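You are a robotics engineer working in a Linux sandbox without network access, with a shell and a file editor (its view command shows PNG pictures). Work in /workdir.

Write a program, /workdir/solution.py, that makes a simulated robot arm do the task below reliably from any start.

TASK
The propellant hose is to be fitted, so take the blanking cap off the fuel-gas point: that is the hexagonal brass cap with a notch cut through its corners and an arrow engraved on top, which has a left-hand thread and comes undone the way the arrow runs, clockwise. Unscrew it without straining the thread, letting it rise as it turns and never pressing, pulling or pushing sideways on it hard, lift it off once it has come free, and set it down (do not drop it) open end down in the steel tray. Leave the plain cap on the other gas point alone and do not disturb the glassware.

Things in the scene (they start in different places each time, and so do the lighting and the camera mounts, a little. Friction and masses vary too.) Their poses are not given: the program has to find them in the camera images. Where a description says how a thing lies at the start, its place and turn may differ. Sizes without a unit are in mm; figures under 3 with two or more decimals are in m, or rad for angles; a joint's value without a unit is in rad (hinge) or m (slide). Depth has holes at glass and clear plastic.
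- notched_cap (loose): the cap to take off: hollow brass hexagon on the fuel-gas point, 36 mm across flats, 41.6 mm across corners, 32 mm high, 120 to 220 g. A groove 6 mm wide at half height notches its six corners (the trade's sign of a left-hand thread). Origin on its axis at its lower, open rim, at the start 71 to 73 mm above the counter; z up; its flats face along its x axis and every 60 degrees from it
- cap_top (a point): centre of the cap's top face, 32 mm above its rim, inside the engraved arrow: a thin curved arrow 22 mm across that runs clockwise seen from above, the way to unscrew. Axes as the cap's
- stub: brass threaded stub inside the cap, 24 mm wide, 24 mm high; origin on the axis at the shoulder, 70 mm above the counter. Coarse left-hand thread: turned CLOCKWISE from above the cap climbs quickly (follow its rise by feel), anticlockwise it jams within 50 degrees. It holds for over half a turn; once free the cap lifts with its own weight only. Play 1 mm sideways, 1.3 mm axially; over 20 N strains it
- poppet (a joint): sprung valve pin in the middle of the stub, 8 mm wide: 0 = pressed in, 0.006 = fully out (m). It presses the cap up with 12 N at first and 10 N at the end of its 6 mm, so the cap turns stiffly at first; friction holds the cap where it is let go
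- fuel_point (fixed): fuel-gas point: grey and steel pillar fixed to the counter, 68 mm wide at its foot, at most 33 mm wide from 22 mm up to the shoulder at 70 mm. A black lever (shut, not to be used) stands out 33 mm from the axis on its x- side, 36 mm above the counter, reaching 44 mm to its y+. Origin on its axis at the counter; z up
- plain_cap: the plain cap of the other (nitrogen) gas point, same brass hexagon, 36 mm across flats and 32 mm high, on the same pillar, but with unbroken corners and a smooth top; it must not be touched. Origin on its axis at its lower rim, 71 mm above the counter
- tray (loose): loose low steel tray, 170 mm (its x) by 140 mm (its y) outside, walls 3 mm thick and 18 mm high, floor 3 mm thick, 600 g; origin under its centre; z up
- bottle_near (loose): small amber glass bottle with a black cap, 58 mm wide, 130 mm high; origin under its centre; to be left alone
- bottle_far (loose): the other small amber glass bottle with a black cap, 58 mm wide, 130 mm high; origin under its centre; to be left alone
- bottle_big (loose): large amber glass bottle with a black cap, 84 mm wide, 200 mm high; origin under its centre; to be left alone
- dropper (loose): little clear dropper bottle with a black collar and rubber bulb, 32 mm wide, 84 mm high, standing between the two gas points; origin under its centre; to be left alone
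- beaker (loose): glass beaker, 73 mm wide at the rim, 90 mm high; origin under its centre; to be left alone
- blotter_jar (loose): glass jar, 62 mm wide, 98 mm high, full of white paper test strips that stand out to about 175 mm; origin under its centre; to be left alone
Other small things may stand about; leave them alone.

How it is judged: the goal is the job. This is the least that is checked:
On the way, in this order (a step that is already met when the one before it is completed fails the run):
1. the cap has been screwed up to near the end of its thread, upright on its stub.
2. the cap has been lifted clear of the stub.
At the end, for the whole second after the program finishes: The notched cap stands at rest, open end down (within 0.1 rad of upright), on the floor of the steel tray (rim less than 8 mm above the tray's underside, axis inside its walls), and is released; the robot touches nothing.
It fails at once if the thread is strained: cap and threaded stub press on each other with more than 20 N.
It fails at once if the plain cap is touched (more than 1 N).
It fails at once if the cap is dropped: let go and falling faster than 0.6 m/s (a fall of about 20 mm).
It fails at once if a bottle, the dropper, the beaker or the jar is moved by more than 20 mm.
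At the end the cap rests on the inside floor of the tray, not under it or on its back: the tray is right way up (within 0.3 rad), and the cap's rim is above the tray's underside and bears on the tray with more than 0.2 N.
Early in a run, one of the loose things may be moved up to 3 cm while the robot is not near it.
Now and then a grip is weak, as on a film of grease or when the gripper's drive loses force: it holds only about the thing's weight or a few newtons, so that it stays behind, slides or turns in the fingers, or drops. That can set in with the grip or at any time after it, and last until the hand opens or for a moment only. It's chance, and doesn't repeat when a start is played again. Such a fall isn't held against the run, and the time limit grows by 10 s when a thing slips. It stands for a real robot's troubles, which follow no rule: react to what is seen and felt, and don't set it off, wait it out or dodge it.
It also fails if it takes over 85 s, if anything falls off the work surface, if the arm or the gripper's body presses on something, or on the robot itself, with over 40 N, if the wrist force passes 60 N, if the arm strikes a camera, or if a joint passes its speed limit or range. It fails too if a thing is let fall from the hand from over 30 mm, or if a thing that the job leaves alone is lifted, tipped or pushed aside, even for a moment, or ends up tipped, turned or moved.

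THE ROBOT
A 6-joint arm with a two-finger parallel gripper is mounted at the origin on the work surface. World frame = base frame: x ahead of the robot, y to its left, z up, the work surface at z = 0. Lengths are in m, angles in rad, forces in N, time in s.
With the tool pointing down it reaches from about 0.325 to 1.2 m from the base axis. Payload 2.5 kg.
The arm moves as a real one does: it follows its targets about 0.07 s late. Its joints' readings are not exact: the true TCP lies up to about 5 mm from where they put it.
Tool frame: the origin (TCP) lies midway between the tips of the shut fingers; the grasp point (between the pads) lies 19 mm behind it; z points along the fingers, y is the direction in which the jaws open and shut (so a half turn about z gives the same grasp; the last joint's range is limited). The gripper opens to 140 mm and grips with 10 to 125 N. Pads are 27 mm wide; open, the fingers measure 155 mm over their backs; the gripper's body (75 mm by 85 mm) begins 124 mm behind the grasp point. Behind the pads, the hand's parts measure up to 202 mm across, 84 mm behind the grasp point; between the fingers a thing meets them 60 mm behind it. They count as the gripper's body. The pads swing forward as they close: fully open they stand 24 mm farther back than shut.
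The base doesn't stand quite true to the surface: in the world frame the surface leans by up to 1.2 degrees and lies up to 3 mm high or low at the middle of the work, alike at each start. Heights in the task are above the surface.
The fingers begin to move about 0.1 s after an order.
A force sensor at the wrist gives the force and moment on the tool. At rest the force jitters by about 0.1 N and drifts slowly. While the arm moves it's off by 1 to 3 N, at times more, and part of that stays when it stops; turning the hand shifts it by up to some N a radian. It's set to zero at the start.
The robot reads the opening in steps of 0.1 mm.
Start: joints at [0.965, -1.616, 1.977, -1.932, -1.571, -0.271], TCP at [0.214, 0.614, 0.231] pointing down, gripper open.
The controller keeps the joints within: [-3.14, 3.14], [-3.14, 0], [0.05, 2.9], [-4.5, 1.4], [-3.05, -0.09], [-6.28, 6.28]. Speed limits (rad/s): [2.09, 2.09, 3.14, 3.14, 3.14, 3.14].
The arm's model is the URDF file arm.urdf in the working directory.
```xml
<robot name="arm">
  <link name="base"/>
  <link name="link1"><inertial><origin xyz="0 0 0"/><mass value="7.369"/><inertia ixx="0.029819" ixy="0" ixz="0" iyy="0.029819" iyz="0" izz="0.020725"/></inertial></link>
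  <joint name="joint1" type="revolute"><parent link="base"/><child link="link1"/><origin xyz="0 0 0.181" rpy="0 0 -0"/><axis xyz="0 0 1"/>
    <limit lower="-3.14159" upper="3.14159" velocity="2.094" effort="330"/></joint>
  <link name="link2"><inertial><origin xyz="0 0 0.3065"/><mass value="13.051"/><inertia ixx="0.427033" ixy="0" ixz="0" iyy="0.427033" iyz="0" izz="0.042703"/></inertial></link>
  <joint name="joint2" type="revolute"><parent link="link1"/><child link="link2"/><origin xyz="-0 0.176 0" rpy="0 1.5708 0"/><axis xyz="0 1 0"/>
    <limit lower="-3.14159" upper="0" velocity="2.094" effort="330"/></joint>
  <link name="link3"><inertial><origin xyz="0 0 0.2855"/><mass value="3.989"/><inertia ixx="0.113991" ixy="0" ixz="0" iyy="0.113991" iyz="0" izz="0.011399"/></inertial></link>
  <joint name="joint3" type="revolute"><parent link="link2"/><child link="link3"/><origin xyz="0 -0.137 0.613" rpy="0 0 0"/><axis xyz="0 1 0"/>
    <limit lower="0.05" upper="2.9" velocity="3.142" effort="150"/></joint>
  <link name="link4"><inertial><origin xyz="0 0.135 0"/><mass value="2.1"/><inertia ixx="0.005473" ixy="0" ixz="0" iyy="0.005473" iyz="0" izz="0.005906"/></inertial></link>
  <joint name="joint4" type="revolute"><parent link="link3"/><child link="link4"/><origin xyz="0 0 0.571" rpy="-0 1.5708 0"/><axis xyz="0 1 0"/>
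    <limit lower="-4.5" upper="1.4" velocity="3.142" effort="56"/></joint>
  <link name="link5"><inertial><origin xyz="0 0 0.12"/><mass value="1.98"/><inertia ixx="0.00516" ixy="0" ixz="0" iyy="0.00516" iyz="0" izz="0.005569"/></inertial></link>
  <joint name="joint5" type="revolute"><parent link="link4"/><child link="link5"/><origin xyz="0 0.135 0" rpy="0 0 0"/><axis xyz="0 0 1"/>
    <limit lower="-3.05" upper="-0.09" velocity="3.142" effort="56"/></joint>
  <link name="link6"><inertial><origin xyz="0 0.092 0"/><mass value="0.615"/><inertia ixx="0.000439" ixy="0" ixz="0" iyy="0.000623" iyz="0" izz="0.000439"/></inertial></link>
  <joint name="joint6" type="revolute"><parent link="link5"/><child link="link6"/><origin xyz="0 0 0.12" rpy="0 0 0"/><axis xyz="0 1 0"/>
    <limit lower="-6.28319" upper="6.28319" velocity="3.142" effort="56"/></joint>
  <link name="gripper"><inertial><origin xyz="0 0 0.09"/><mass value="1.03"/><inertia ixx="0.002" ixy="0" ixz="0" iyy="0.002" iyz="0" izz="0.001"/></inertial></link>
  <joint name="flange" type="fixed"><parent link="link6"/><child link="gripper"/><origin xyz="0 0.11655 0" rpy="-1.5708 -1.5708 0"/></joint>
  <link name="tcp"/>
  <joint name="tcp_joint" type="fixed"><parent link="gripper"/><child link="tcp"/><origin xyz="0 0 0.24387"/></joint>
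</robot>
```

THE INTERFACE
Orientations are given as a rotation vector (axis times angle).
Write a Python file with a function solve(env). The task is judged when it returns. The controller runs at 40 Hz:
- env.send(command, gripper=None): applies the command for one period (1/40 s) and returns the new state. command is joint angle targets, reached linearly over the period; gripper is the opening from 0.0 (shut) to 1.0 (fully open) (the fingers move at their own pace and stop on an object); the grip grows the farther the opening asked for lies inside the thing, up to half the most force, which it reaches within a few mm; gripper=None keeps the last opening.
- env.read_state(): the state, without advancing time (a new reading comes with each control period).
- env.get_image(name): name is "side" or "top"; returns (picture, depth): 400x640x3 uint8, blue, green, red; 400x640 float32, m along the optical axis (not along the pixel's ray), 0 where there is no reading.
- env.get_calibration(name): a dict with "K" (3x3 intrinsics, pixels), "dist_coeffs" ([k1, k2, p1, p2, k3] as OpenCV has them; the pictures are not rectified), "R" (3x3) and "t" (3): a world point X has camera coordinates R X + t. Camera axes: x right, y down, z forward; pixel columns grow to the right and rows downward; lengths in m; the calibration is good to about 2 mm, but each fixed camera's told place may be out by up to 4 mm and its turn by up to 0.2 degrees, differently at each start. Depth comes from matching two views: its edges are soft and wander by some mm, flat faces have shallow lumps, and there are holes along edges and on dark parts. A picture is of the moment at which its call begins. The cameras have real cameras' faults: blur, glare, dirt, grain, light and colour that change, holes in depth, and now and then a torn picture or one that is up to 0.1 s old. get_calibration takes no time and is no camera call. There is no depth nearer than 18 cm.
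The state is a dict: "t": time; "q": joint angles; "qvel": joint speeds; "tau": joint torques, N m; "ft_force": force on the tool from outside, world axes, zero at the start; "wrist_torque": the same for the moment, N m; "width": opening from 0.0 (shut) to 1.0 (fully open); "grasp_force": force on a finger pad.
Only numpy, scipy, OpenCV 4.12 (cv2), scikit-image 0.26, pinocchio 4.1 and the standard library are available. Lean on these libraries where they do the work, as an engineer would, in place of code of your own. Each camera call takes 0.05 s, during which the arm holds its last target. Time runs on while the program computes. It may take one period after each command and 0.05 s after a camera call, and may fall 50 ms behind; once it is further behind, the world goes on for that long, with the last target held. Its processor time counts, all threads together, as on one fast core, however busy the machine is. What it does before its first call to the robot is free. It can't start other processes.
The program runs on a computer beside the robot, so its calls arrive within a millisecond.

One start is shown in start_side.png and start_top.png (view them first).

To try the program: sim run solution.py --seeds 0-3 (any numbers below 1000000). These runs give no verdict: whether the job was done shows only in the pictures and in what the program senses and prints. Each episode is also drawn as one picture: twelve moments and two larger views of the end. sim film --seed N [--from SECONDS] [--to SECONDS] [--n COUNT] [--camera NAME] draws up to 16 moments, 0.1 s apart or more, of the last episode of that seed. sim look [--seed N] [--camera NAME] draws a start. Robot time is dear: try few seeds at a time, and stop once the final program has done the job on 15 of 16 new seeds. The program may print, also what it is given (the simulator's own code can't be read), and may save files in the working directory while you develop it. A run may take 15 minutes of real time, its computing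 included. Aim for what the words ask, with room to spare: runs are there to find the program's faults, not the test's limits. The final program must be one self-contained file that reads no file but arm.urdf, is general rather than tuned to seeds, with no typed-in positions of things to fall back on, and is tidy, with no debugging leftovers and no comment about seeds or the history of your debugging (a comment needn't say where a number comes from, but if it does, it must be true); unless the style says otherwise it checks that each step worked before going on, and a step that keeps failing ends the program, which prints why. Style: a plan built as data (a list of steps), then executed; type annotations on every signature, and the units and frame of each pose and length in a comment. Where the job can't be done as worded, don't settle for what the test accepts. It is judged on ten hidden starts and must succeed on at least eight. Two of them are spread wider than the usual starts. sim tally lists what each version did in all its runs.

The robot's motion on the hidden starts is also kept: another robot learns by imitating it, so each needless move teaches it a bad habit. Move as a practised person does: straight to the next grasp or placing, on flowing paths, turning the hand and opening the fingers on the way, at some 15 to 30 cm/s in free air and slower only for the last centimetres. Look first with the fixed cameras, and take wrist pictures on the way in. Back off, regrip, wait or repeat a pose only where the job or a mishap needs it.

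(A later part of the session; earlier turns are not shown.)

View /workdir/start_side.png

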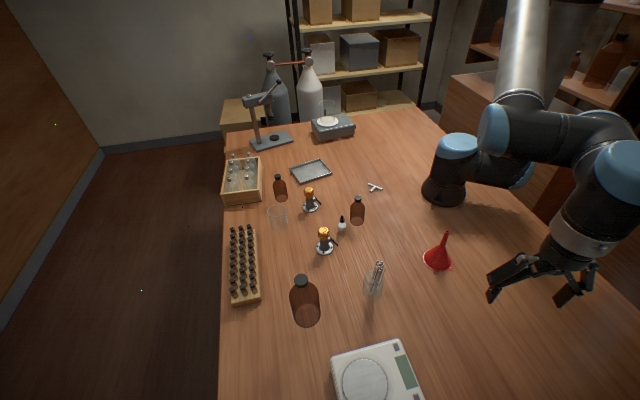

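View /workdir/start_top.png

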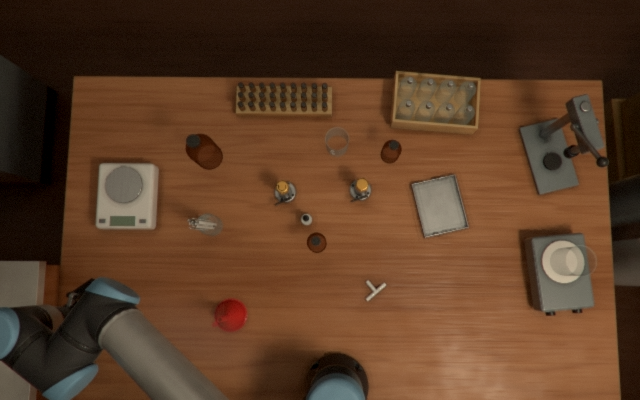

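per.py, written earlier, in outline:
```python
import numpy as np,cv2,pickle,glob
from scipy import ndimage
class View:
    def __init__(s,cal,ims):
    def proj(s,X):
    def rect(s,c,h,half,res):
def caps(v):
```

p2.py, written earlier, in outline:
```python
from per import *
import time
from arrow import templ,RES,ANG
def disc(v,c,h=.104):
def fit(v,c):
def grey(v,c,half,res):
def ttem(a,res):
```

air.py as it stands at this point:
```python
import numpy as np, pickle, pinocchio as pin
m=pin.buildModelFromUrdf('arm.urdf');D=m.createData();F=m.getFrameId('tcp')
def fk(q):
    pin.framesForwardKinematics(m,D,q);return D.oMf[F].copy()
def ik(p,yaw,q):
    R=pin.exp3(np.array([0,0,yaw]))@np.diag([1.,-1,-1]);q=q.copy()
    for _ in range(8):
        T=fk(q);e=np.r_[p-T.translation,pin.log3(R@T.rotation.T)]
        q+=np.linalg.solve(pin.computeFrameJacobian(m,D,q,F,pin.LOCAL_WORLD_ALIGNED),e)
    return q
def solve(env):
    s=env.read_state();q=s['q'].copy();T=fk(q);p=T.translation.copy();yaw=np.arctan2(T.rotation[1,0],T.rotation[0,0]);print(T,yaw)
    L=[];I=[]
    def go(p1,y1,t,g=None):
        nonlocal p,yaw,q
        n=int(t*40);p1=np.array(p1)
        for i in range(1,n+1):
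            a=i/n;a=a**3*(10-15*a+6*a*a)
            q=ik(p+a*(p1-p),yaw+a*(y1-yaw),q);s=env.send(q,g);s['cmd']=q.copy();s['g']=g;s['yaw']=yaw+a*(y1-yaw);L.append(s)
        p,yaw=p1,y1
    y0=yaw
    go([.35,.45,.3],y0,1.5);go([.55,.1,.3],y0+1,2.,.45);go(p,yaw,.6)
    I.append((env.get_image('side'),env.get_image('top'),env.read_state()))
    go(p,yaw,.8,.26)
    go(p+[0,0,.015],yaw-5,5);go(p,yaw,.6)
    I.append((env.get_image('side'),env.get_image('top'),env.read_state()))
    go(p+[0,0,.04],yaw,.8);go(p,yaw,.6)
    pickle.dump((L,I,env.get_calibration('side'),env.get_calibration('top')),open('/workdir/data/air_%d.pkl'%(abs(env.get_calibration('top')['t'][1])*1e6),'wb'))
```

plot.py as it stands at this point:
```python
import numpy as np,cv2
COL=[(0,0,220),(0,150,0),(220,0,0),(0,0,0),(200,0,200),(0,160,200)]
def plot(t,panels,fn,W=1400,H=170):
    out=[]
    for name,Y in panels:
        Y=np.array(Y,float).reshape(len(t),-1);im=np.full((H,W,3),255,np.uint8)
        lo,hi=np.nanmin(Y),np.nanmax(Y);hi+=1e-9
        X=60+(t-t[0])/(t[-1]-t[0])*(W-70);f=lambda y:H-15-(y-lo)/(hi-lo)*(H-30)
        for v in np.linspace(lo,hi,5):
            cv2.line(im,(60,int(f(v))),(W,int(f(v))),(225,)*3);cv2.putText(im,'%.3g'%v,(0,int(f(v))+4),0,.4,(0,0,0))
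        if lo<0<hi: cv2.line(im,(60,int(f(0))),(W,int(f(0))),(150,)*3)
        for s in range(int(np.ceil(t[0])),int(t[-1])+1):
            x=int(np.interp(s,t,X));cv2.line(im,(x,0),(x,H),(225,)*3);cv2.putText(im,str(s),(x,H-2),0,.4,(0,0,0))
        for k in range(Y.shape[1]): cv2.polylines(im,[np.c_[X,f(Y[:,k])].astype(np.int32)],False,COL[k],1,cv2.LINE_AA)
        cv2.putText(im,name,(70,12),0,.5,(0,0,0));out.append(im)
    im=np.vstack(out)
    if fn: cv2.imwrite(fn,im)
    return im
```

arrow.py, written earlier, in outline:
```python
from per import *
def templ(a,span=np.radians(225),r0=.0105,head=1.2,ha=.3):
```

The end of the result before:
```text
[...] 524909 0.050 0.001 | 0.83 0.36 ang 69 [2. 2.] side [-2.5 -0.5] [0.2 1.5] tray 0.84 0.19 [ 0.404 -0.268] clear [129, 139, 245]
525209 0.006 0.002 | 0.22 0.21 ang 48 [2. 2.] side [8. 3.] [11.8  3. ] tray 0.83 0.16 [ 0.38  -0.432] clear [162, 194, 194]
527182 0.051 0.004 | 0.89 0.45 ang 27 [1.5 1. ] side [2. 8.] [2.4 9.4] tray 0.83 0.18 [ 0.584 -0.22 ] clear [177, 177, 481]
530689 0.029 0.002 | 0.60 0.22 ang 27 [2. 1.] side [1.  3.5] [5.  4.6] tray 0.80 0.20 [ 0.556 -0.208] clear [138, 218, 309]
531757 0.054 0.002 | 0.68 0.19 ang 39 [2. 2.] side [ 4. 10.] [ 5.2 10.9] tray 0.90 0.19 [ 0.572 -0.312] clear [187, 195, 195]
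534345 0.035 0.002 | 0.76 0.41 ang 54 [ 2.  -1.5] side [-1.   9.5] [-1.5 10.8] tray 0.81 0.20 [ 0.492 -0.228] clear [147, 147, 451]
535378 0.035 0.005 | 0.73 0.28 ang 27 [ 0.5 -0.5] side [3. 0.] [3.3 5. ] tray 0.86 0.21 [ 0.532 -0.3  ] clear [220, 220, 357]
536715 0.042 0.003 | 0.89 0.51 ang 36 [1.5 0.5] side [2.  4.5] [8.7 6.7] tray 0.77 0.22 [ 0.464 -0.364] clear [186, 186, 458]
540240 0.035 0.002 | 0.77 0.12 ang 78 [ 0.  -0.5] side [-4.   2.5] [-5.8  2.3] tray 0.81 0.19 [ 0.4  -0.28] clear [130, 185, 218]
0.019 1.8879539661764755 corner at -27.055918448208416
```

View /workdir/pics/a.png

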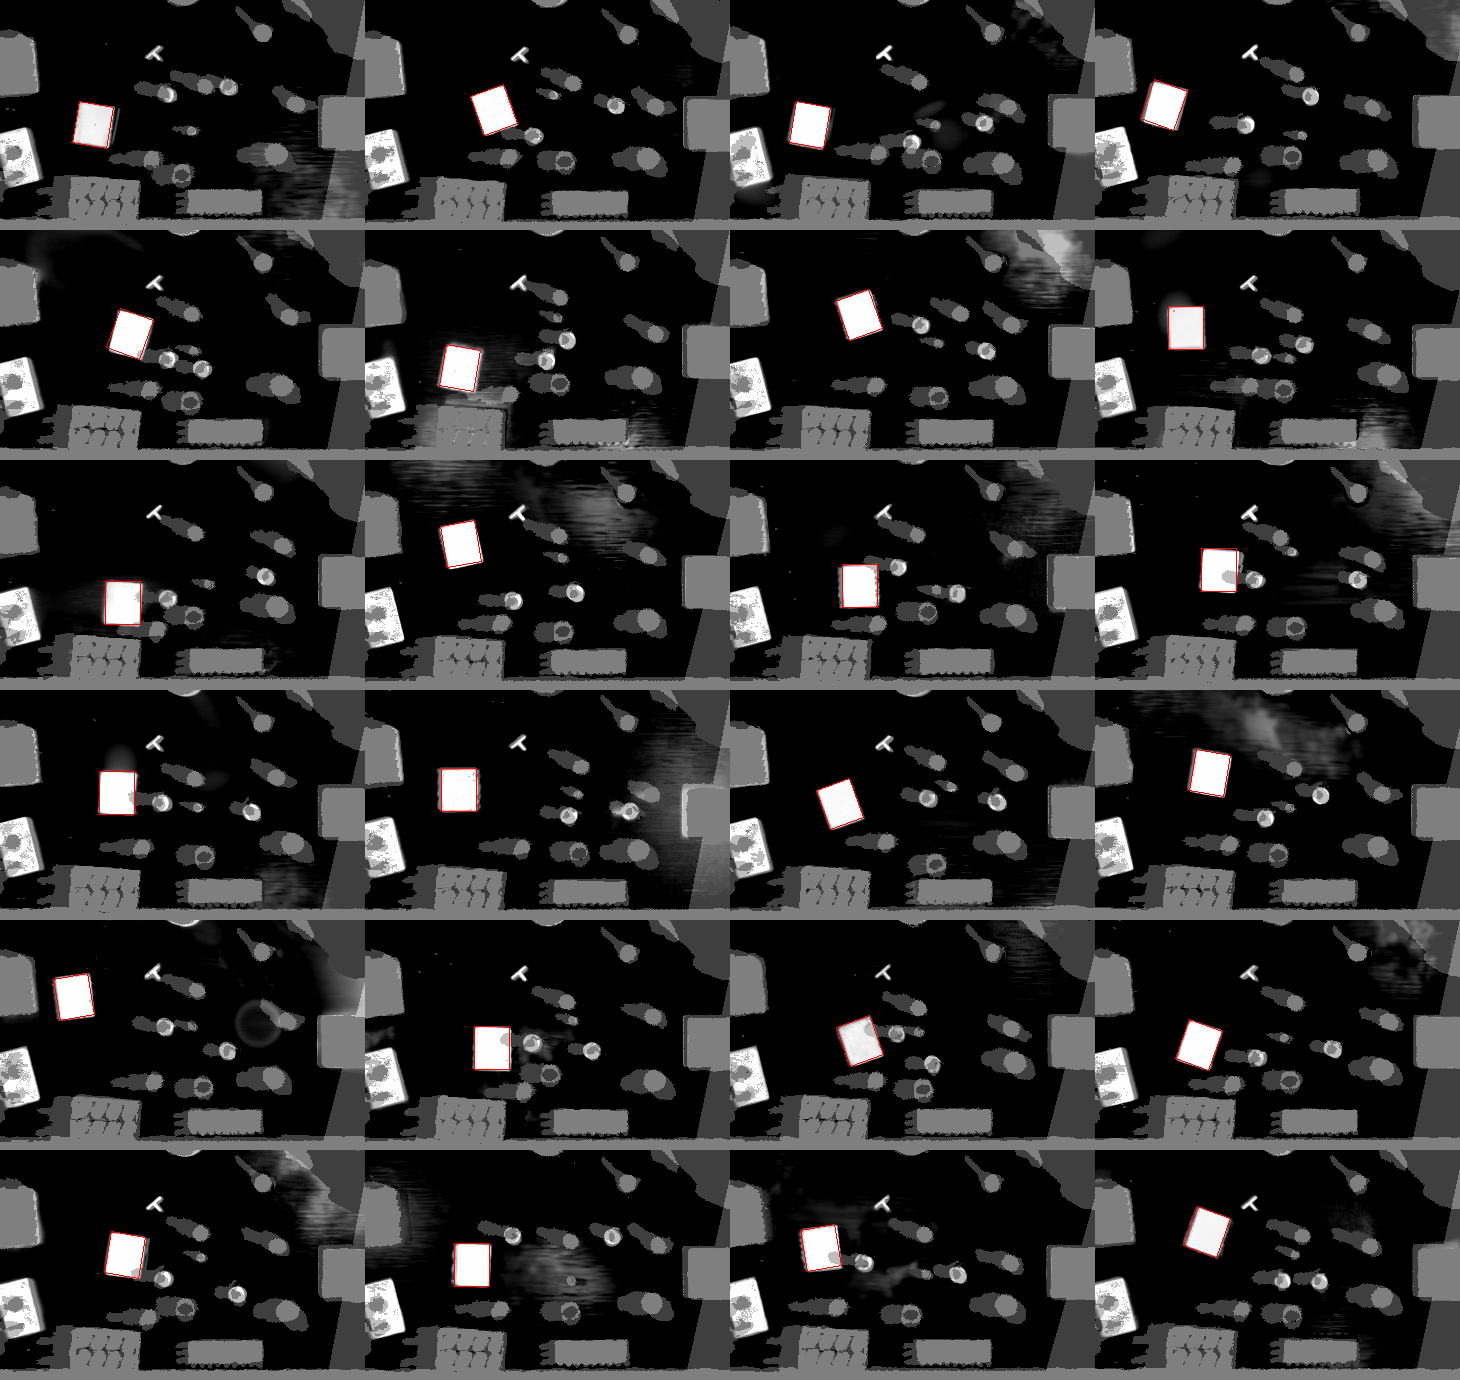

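```bash
cd /workdir; cat > p3.py <<'E'
from per import *
import p2
from p2 import TT,M,RES,ANG,disc
def fit(v,c):
    im=v.rect(c,.104,.026,RES);g=np.log(im[...,1]+im[...,2]+10)
    bh=cv2.morphologyEx(g,cv2.MORPH_BLACKHAT,cv2.getStructuringElement(cv2.MORPH_ELLIPSE,(17,17)))[10:-10,10:-10]
    W=np.lib.stride_tricks.sliding_window_view(bh,M.shape);W2=W.reshape(-1,M.size)*M.ravel()
    S=(W2@TT.reshape(len(TT),-1).T)/np.sqrt(M.sum())
    p,k=np.unravel_index(S.argmax(),S.shape);ij=np.array(np.unravel_index(p,W.shape[:2]))-W.shape[0]//2
    return S.max(),c[:2]+ij*RES,ANG[k],S.max()/W2[p][M.ravel()>0].std()
if __name__=='__main__':
  for f,t,s in load():
    r=sorted([fit(t,c[2][:2])+(c[2][:2],) for c in caps(t)[:2]],key=lambda a:-a[0])
    print(f,'%.3f %.3f | %.2f %.2f ang %.0f'%(r[0][0],r[1][0],r[0][3],r[1][3],np.degrees(r[0][2])),((r[0][1]-r[0][4])*1e3).round(1))
E
python3 p3.py
cat > exp.py <<'E'
import sys;sys.path.insert(0,'/workdir')
import numpy as np,pickle
from air import fk,ik
from per import View,caps
from p3 import fit
def solve(env):
    t=View(env.get_calibration('top'),[env.get_image('top') for _ in range(4)]);sd=View(env.get_calibration('side'),[env.get_image('side') for _ in range(2)])
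    r=sorted([fit(t,c[2][:2]) for c in caps(t)[:2]],key=lambda a:-a[0])[0];c=r[1]
    k=sd.ok&(sd.h>.075)&(sd.h<.112)&(np.hypot(*(sd.P[...,:2]-c).transpose(2,0,1))<.035);cs=sd.P[k][:,:2].mean(0)-[.001,.006]
    print('top',c,'side',cs);c=(c+cs)/2;w=(t.w+sd.w)/2;z0=c@w[:2]+w[2]
    s=env.read_state();q=s['q'].copy();T=fk(q);p=T.translation.copy();yaw=np.arctan2(T.rotation[1,0],T.rotation[0,0])
    y1=r[2]+np.radians(3)-np.pi/2;y1+=np.round((yaw-y1)/(np.pi/3))*np.pi/3
    L=[];g=.45
    def send():
        nonlocal q,s
        q=ik(p,yaw,q);s=env.send(q,g);s.update(p=p.copy(),yaw=yaw,g=g,pm=fk(s['q']).translation.copy());L.append(s)
    def go(p1,y1,t):
        nonlocal p,yaw
        n=int(t*40);p0,y0=p.copy(),yaw
        for i in range(1,n+1):
            a=i/n;a=a**3*(10-15*a+6*a*a);p=p0+a*(p1-p0);yaw=y0+a*(y1-y0);send()
    try:
        go(np.r_[c,.24],y1,2.5);go(np.r_[c,z0+.079],y1,1.2);go(p,yaw,.4)
        F0=np.mean([a['ft_force'] for a in L[-8:]],0);n0=len(L);g=.054/.14;dt=.025
        while s['grasp_force']<30 and g>.028/.14:
            g-=.005/.14*dt;p=p+.0006*(s['ft_force']-F0)*dt;send()
        for i in range(20): p=p+.0005*(s['ft_force']-F0)*dt;send()
        e=np.zeros(2);lead=.002;zs=p[2];ys=yaw
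        while ys-yaw<6 and p[2]-zs<.035:
            F=s['ft_force']-F0
            if np.linalg.norm(F)>18: print('abort',F);break
            om=min(.6,.15+(ys-yaw));tgt=2 if p[2]-zs<.007 else -4
            R=np.array([[np.cos(yaw),-np.sin(yaw)],[np.sin(yaw),np.cos(yaw)]])
            e+=.0006*(R.T@F[:2])*om*dt;lead+=.0004*(F[2]-tgt)*om*dt
            p=p+dt*np.r_[.0005*F[:2]+R@e*om,.0005*(F[2]-tgt)+lead*om];yaw-=om*dt;send();s['e']=np.r_[e,lead]
        go(p,yaw,.5)
    finally:
        pickle.dump((L,n0,F0),open('/workdir/data/exp_%d.pkl'%(abs(t.cal['t'][1])*1e6),'wb'))
E
cat > v4.py <<'E'
import pickle,glob,numpy as np,sys
from plot import plot
for j,f in enumerate(sorted(glob.glob('data/exp_*'))):
    L,n0,F0=pickle.load(open(f,'rb'));L=L[n0:];g=lambda k:np.array([s.get(k,np.zeros(3)) for s in L]);y=g('yaw');F=g('ft_force')-F0
    Ft=np.c_[F[:,0]*np.cos(y)+F[:,1]*np.sin(y),F[:,0]*np.sin(y)-F[:,1]*np.cos(y),F[:,2]]
    plot(g('t'),[('F tool',Ft),('M',g('wrist_torque')),('turn',y[0]-y),('p',(g('p')-g('p')[0])*1e3),('w',np.c_[g('width'),g('g')]*140),('grip',g('grasp_force')),('e',g('e')*1e3)],'pics/e%d.png'%j)
E
sim run exp.py --seeds 0-1; python3 v4.py
```

View /workdir/pics/e0.png

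View /workdir/pics/e1.png

```text
179921 0.051 0.025 | 0.78 0.44 ang 63 [2.5 3. ]
179921 0.054 0.009 | 0.83 0.48 ang 24 [1.5 3.5]
179921 0.049 0.011 | 0.92 0.43 ang 33 [2.5 0.5]
179921 0.043 0.023 | 0.81 0.60 ang 87 [1.  1.5]
504470 0.045 0.012 | 0.89 0.48 ang 33 [2. 1.]
504658 0.051 0.043 | 0.70 0.53 ang 180 [-6.5 -5.5]
505235 0.048 0.010 | 0.82 0.38 ang 33 [-2.5  0.5]
509514 0.060 0.039 | 0.61 0.84 ang 204 [-3. -7.]
513687 0.045 0.043 | 0.61 0.80 ang 210 [-1.5 -6.5]
513827 0.045 0.040 | 0.82 0.60 ang 57 [ 0.  -3.5]
514275 0.051 0.044 | 0.86 0.60 ang 39 [2. 1.]
517923 0.063 0.015 | 0.94 0.63 ang 45 [ 4.  -2.5]
523052 0.069 0.061 | 0.82 0.58 ang 66 [-2.   1.5]
523090 0.056 0.026 | 0.87 0.59 ang 30 [0.  0.5]
524598 0.060 0.018 | 0.82 0.52 ang 39 [ 2.5 -0.5]
524909 0.052 0.027 | 0.86 0.67 ang 69 [2.5 0.5]
525209 0.029 0.026 | 0.49 0.52 ang 87 [-6.5  7. ]
527182 0.051 0.016 | 0.89 0.48 ang 27 [-1.  -2.5]
530689 0.040 0.035 | 0.83 0.59 ang 24 [0. 0.]
531757 0.070 0.036 | 0.88 0.50 ang 42 [2.  2.5]
534345 0.041 0.016 | 0.88 0.64 ang 63 [1.5 1. ]
535378 0.038 0.035 | 0.54 0.73 ang 165 [-7.   4.5]
536715 0.042 0.030 | 0.89 0.62 ang 36 [ 1.  -2.5]
540240 0.058 0.053 | 0.58 0.52 ang 90 [-2.5  7. ]
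seed 0: ran (21.58 s, 0.06 s of it while the program computed)
  peaks (forces smoothed over 0.04 s; joint_speed as a share of its limit): {'wrist_N': 5.68, 'joint_speed': 0.29}
  printed:
    top [0.56811971 0.2858037 ] side [0.56228956 0.28415528]
seed 1: ran (21.5 s)
  peaks (forces smoothed over 0.04 s; joint_speed as a share of its limit): {'wrist_N': 4.06, 'joint_speed': 0.66}
  printed:
    top [ 0.57047341 -0.12673862] side [ 0.5733259  -0.13165932]
seed 0 drawn, picture: /workdir/pics/film_28_0.png
seed 1 drawn, picture: /workdir/pics/film_28_1.png
2 run
```

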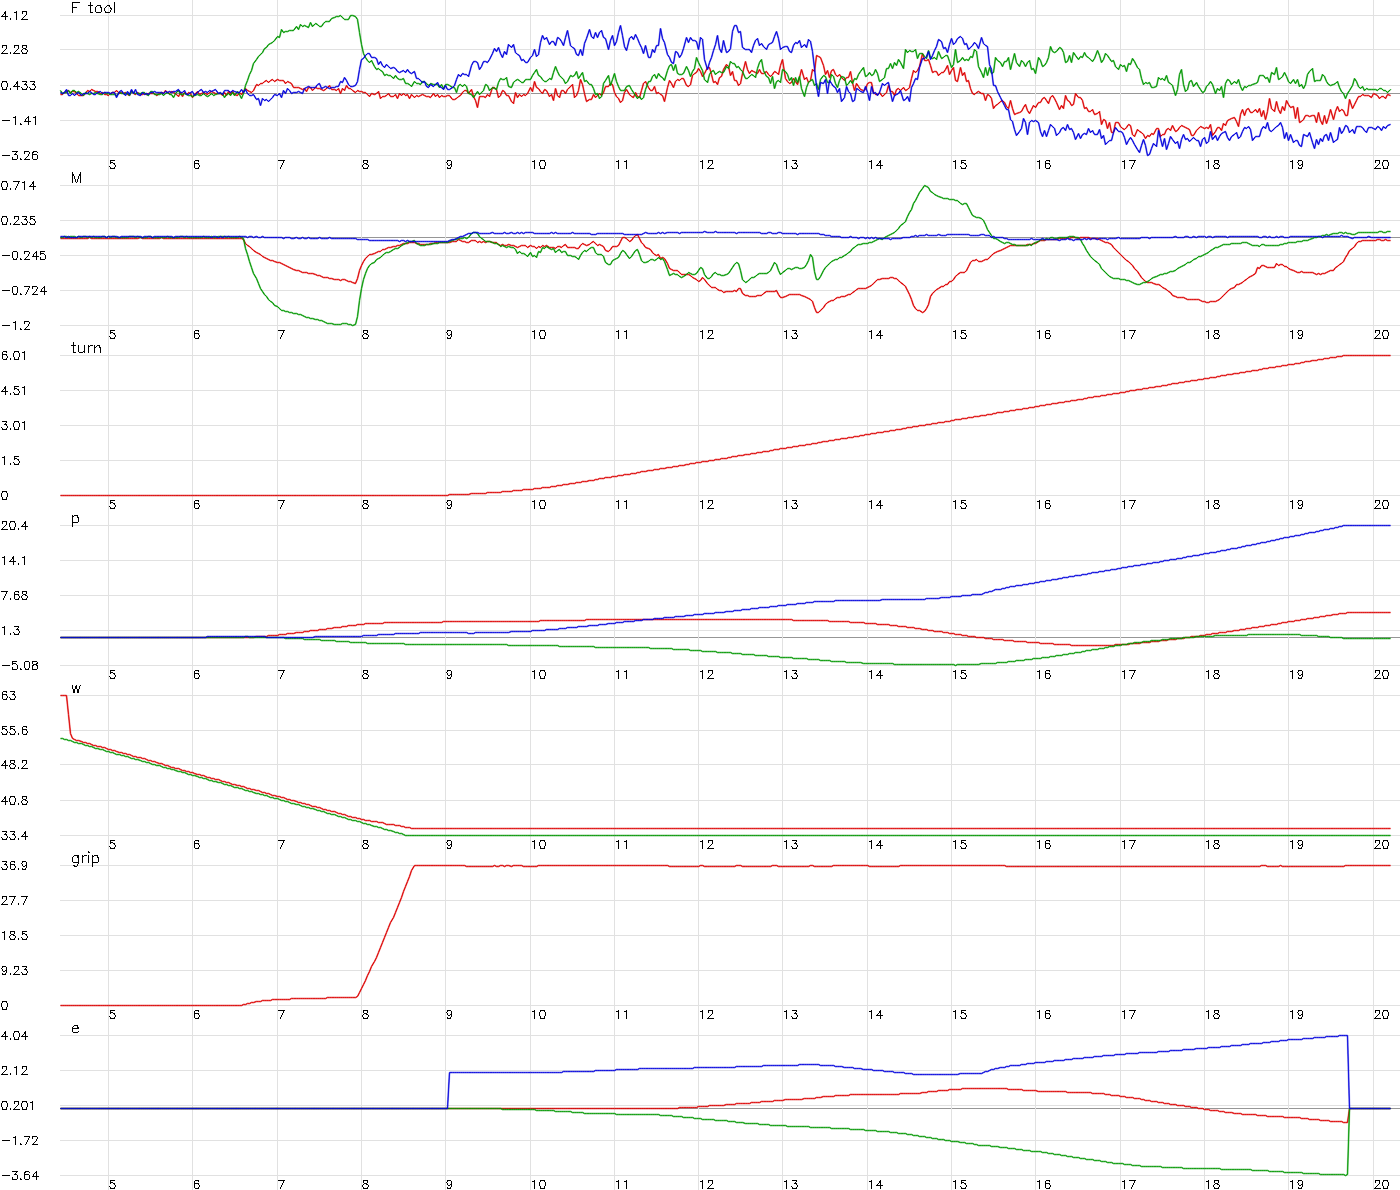

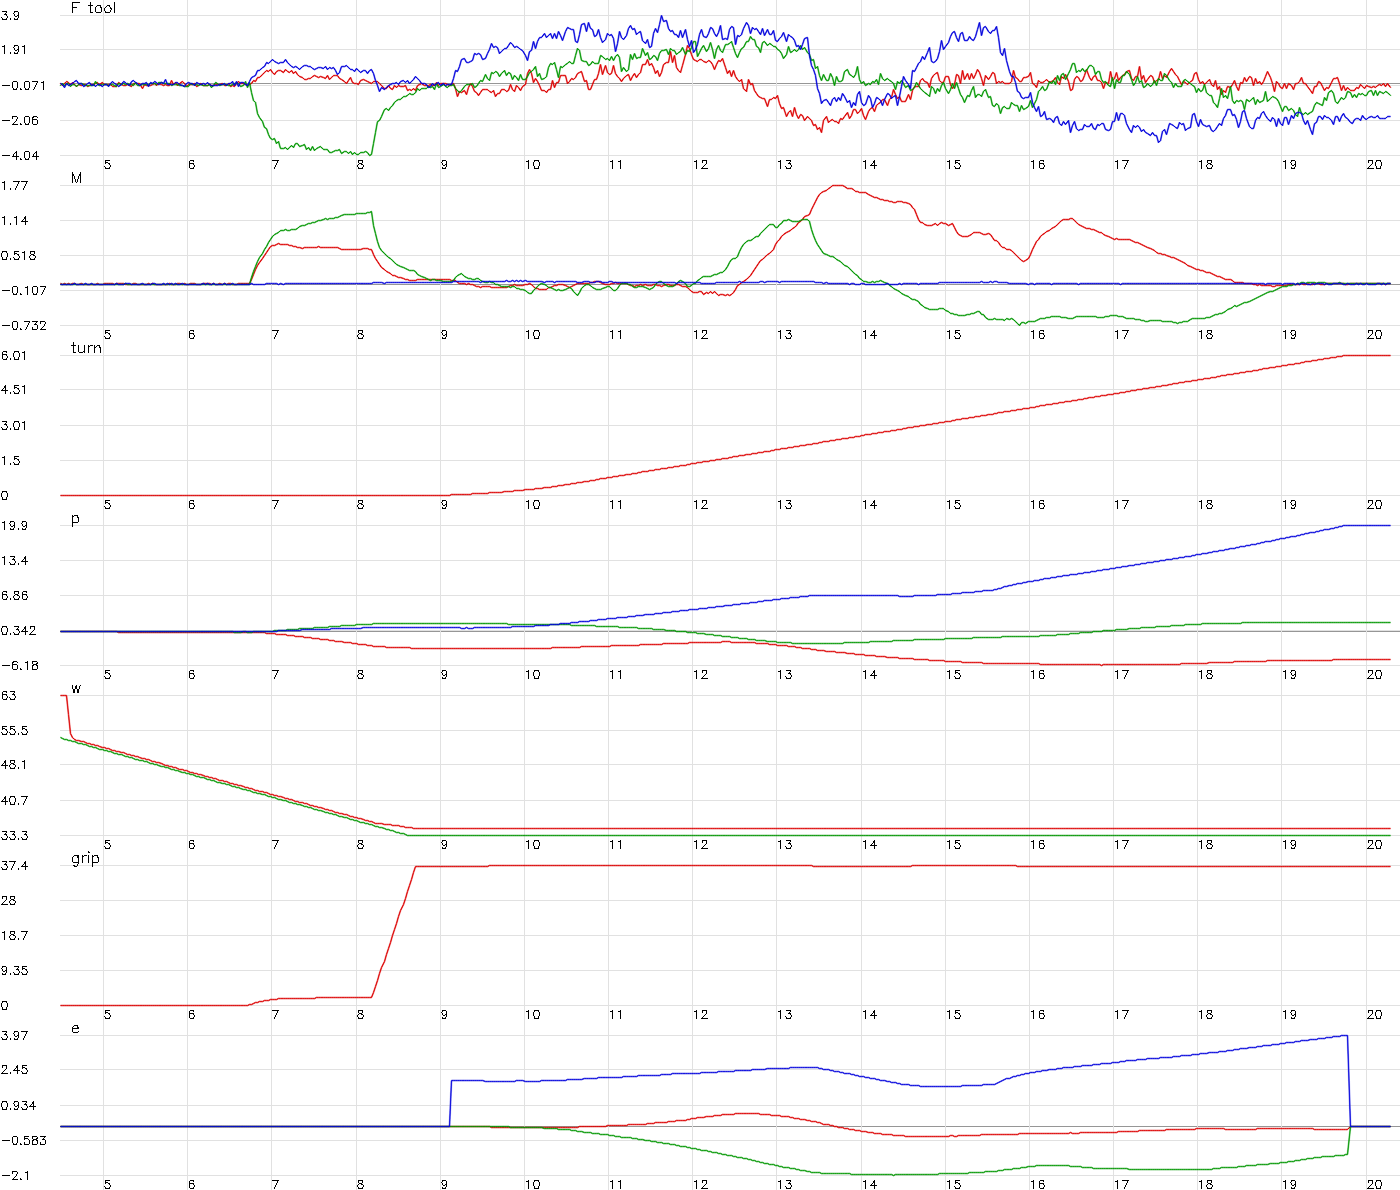

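```bash
cd /workdir; cat > p3.py <<'E'
from per import *
from arrow import templ,RES,ANG
TT=np.array([templ(a,span=np.radians(218),r0=.011,ha=.15)[0] for a in ANG]);M=templ(0)[1]>0;TF=TT[:,M]
def ncc(g,fl):
    W=np.lib.stride_tricks.sliding_window_view(g,M.shape)[:,:,M]
    return W@TF.T/np.sqrt(M.sum()*(W.var(-1,keepdims=True)+fl**2))
def fit(v,c):
    im=v.rect(c,.104,.027,RES);g=np.log(im[...,1]+im[...,2]+10)
    bh=cv2.morphologyEx(g,cv2.MORPH_BLACKHAT,cv2.getStructuringElement(cv2.MORPH_ELLIPSE,(17,17)))
    A=ncc(-g[10:-10,10:-10],.01);B=ncc(bh[10:-10,10:-10],.01);S=(A+B)/2
    i,j,k=np.unravel_index(S.argmax(),S.shape);ij=np.array([i,j])-S.shape[0]//2
    return S.max(),c[:2]+ij*RES,ANG[k],A[i,j,k],B[i,j,k]
if __name__=='__main__':
  for f,t,s in load():
    r=sorted([fit(t,c[2][:2])+(c[2][:2],) for c in caps(t)[:2]],key=lambda a:-a[0])
    print(f,'%.2f %.2f | %.2f %.2f | %.2f %.2f ang %.0f'%(r[0][0],r[1][0],r[0][3],r[1][3],r[0][4],r[1][4],np.degrees(r[0][2])),((r[0][1]-r[0][5])*1e3).round(1),((r[1][1]-r[1][5])*1e3).round(1))
E
python3 p3.py; python3 - <<'E'
import pickle,glob,numpy as np
for f in sorted(glob.glob('data/exp_*')):
    L,n0,F0=pickle.load(open(f,'rb'));L=L[n0:];print(f)
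    for i in range(180,len(L),16):
        s=L[i];print('%.2f turn %.2f z %.2f Fz %.1f Mz %.3f'%(s['t'],L[0]['yaw']-s['yaw'],(s['p'][2]-L[0]['p'][2])*1e3,np.mean([a['ft_force'][2] for a in L[i:i+8]])-F0[2],s['wrist_torque'][2]))
E
```

View /workdir/pics/film_28_0.png

```text
179921 0.80 0.55 | 0.84 0.52 | 0.77 0.58 ang 63 [2. 3.] [-6.  -1.5]
179921 0.85 0.52 | 0.88 0.59 | 0.82 0.45 ang 24 [1.5 3.5] [ 7.5 -8. ]
179921 0.87 0.52 | 0.83 0.55 | 0.90 0.50 ang 33 [2.5 0.5] [-8. -5.]
179921 0.78 0.55 | 0.76 0.51 | 0.80 0.59 ang 84 [1.  1.5] [6. 8.]
504470 0.80 0.49 | 0.73 0.54 | 0.88 0.43 ang 33 [2. 1.] [8.  6.5]
504658 0.80 0.61 | 0.89 0.55 | 0.71 0.67 ang 78 [1.5 0. ] [-5. -8.]
505235 0.75 0.54 | 0.70 0.58 | 0.81 0.50 ang 30 [-2.5  1. ] [7.5 7.5]
509514 0.85 0.56 | 0.88 0.54 | 0.82 0.58 ang 18 [2.5 1. ] [-8.  8.]
513687 0.80 0.58 | 0.82 0.58 | 0.77 0.58 ang 24 [-1.5  0.5] [-3.5  8. ]
513827 0.82 0.61 | 0.83 0.58 | 0.81 0.64 ang 51 [-0.5 -3. ] [ 7.  -6.5]
514275 0.81 0.54 | 0.76 0.62 | 0.85 0.46 ang 39 [2. 1.] [ 8. -8.]
517923 0.89 0.54 | 0.85 0.51 | 0.93 0.57 ang 45 [ 4.  -2.5] [7. 6.]
523052 0.84 0.58 | 0.87 0.58 | 0.81 0.59 ang 66 [-2.   1.5] [-6.5 -1.5]
523090 0.79 0.57 | 0.73 0.53 | 0.86 0.61 ang 30 [0.  0.5] [-5.   2.5]
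524598 0.84 0.46 | 0.87 0.48 | 0.81 0.44 ang 36 [2. 0.] [-8.   4.5]
524909 0.82 0.59 | 0.78 0.52 | 0.85 0.67 ang 66 [2.5 0.5] [-8.  -5.5]
525209 0.70 0.60 | 0.78 0.60 | 0.62 0.61 ang 21 [7.5 0.5] [ 5.5 -6. ]
527182 0.86 0.54 | 0.85 0.54 | 0.87 0.54 ang 24 [-1. -2.] [ 8.  -1.5]
530689 0.81 0.65 | 0.81 0.62 | 0.81 0.68 ang 21 [0. 0.] [ 6.5 -8. ]
531757 0.82 0.61 | 0.77 0.62 | 0.86 0.59 ang 39 [2.  2.5] [ 2.5 -8. ]
534345 0.81 0.61 | 0.77 0.65 | 0.86 0.58 ang 60 [1.5 1. ] [ 6.  -3.5]
535378 0.76 0.57 | 0.81 0.50 | 0.71 0.65 ang 24 [-1.5 -1.5] [-8.   3.5]
536715 0.87 0.58 | 0.87 0.53 | 0.86 0.63 ang 33 [ 1.  -2.5] [ 8. -7.]
540240 0.80 0.59 | 0.85 0.60 | 0.74 0.58 ang 78 [3. 0.] [-1.5  7.5]
data/exp_526152.pkl
8.93 turn 0.00 z 0.82 Fz 0.3 Mz -0.058
9.32 turn 0.05 z 0.75 Fz 1.6 Mz 0.058
9.72 turn 0.15 z 0.91 Fz 2.2 Mz 0.052
10.12 turn 0.29 z 1.21 Fz 2.8 Mz 0.055
10.53 turn 0.51 z 1.79 Fz 2.4 Mz 0.052
10.93 turn 0.75 z 2.43 Fz 2.9 Mz 0.056
11.32 turn 0.99 z 3.11 Fz 2.2 Mz 0.043
11.72 turn 1.23 z 3.69 Fz 2.4 Mz 0.066
12.12 turn 1.47 z 4.31 Fz 2.3 Mz 0.068
12.53 turn 1.71 z 4.99 Fz 2.5 Mz 0.064
12.93 turn 1.95 z 5.65 Fz 2.5 Mz 0.055
13.32 turn 2.19 z 6.34 Fz 1.0 Mz 0.048
13.72 turn 2.43 z 6.63 Fz -0.0 Mz -0.002
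14.12 turn 2.67 z 6.76 Fz 0.2 Mz -0.018
14.53 turn 2.91 z 6.84 Fz 1.2 Mz 0.003
14.93 turn 3.15 z 7.24 Fz 2.6 Mz 0.020
15.32 turn 3.39 z 7.82 Fz 2.0 Mz 0.017
15.72 turn 3.63 z 9.22 Fz -1.8 Mz -0.032
16.12 turn 3.87 z 10.26 Fz -2.0 Mz -0.032
16.52 turn 4.11 z 11.31 Fz -2.1 Mz -0.035
16.93 turn 4.35 z 12.34 Fz -2.2 Mz -0.019
17.32 turn 4.59 z 13.38 Fz -2.8 Mz -0.005
17.73 turn 4.83 z 14.40 Fz -2.4 Mz -0.005
18.12 turn 5.07 z 15.50 Fz -2.3 Mz 0.003
18.52 turn 5.31 z 16.70 Fz -2.1 Mz 0.004
18.93 turn 5.55 z 17.98 Fz -2.3 Mz 0.005
19.32 turn 5.79 z 19.22 Fz -2.4 Mz 0.009
19.73 turn 6.01 z 20.44 Fz -1.9 Mz -0.005
20.12 turn 6.01 z 20.44 Fz -1.8 Mz -0.005
data/exp_528246.pkl
8.98 turn 0.00 z 0.78 Fz 0.0 Mz 0.028
9.38 turn 0.05 z 0.71 Fz 1.6 Mz 0.039
9.78 turn 0.14 z 0.86 Fz 2.1 Mz 0.054
10.18 turn 0.28 z 1.14 Fz 2.7 Mz 0.044
10.58 turn 0.49 z 1.72 Fz 3.0 Mz 0.046
10.98 turn 0.73 z 2.40 Fz 2.6 Mz 0.029
11.38 turn 0.97 z 3.07 Fz 2.5 Mz 0.030
11.78 turn 1.21 z 3.79 Fz 2.7 Mz 0.021
12.18 turn 1.45 z 4.45 Fz 2.9 Mz 0.018
12.58 turn 1.69 z 5.20 Fz 3.1 Mz 0.030
12.98 turn 1.93 z 5.99 Fz 2.6 Mz 0.039
13.38 turn 2.17 z 6.70 Fz 0.1 Mz 0.046
13.78 turn 2.41 z 6.81 Fz -0.9 Mz 0.006
14.18 turn 2.65 z 6.74 Fz -0.8 Mz -0.006
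14.58 turn 2.89 z 6.67 Fz 0.9 Mz 0.012
14.98 turn 3.13 z 6.95 Fz 2.5 Mz 0.031
15.38 turn 3.37 z 7.49 Fz 3.1 Mz 0.035
15.78 turn 3.61 z 8.66 Fz -0.3 Mz 0.010
16.18 turn 3.85 z 9.85 Fz -2.0 Mz 0.008
16.58 turn 4.09 z 10.83 Fz -2.5 Mz -0.001
16.98 turn 4.33 z 11.78 Fz -1.9 Mz 0.006
17.38 turn 4.57 z 12.82 Fz -3.0 Mz 0.009
17.78 turn 4.81 z 13.79 Fz -2.2 Mz 0.010
18.18 turn 5.05 z 14.88 Fz -2.2 Mz 0.007
18.58 turn 5.29 z 16.07 Fz -2.1 Mz 0.010
18.98 turn 5.53 z 17.30 Fz -2.0 Mz 0.001
19.38 turn 5.77 z 18.57 Fz -2.0 Mz 0.000
19.78 turn 6.01 z 19.91 Fz -2.0 Mz 0.002
20.18 turn 6.01 z 19.91 Fz -1.9 Mz -0.005
```

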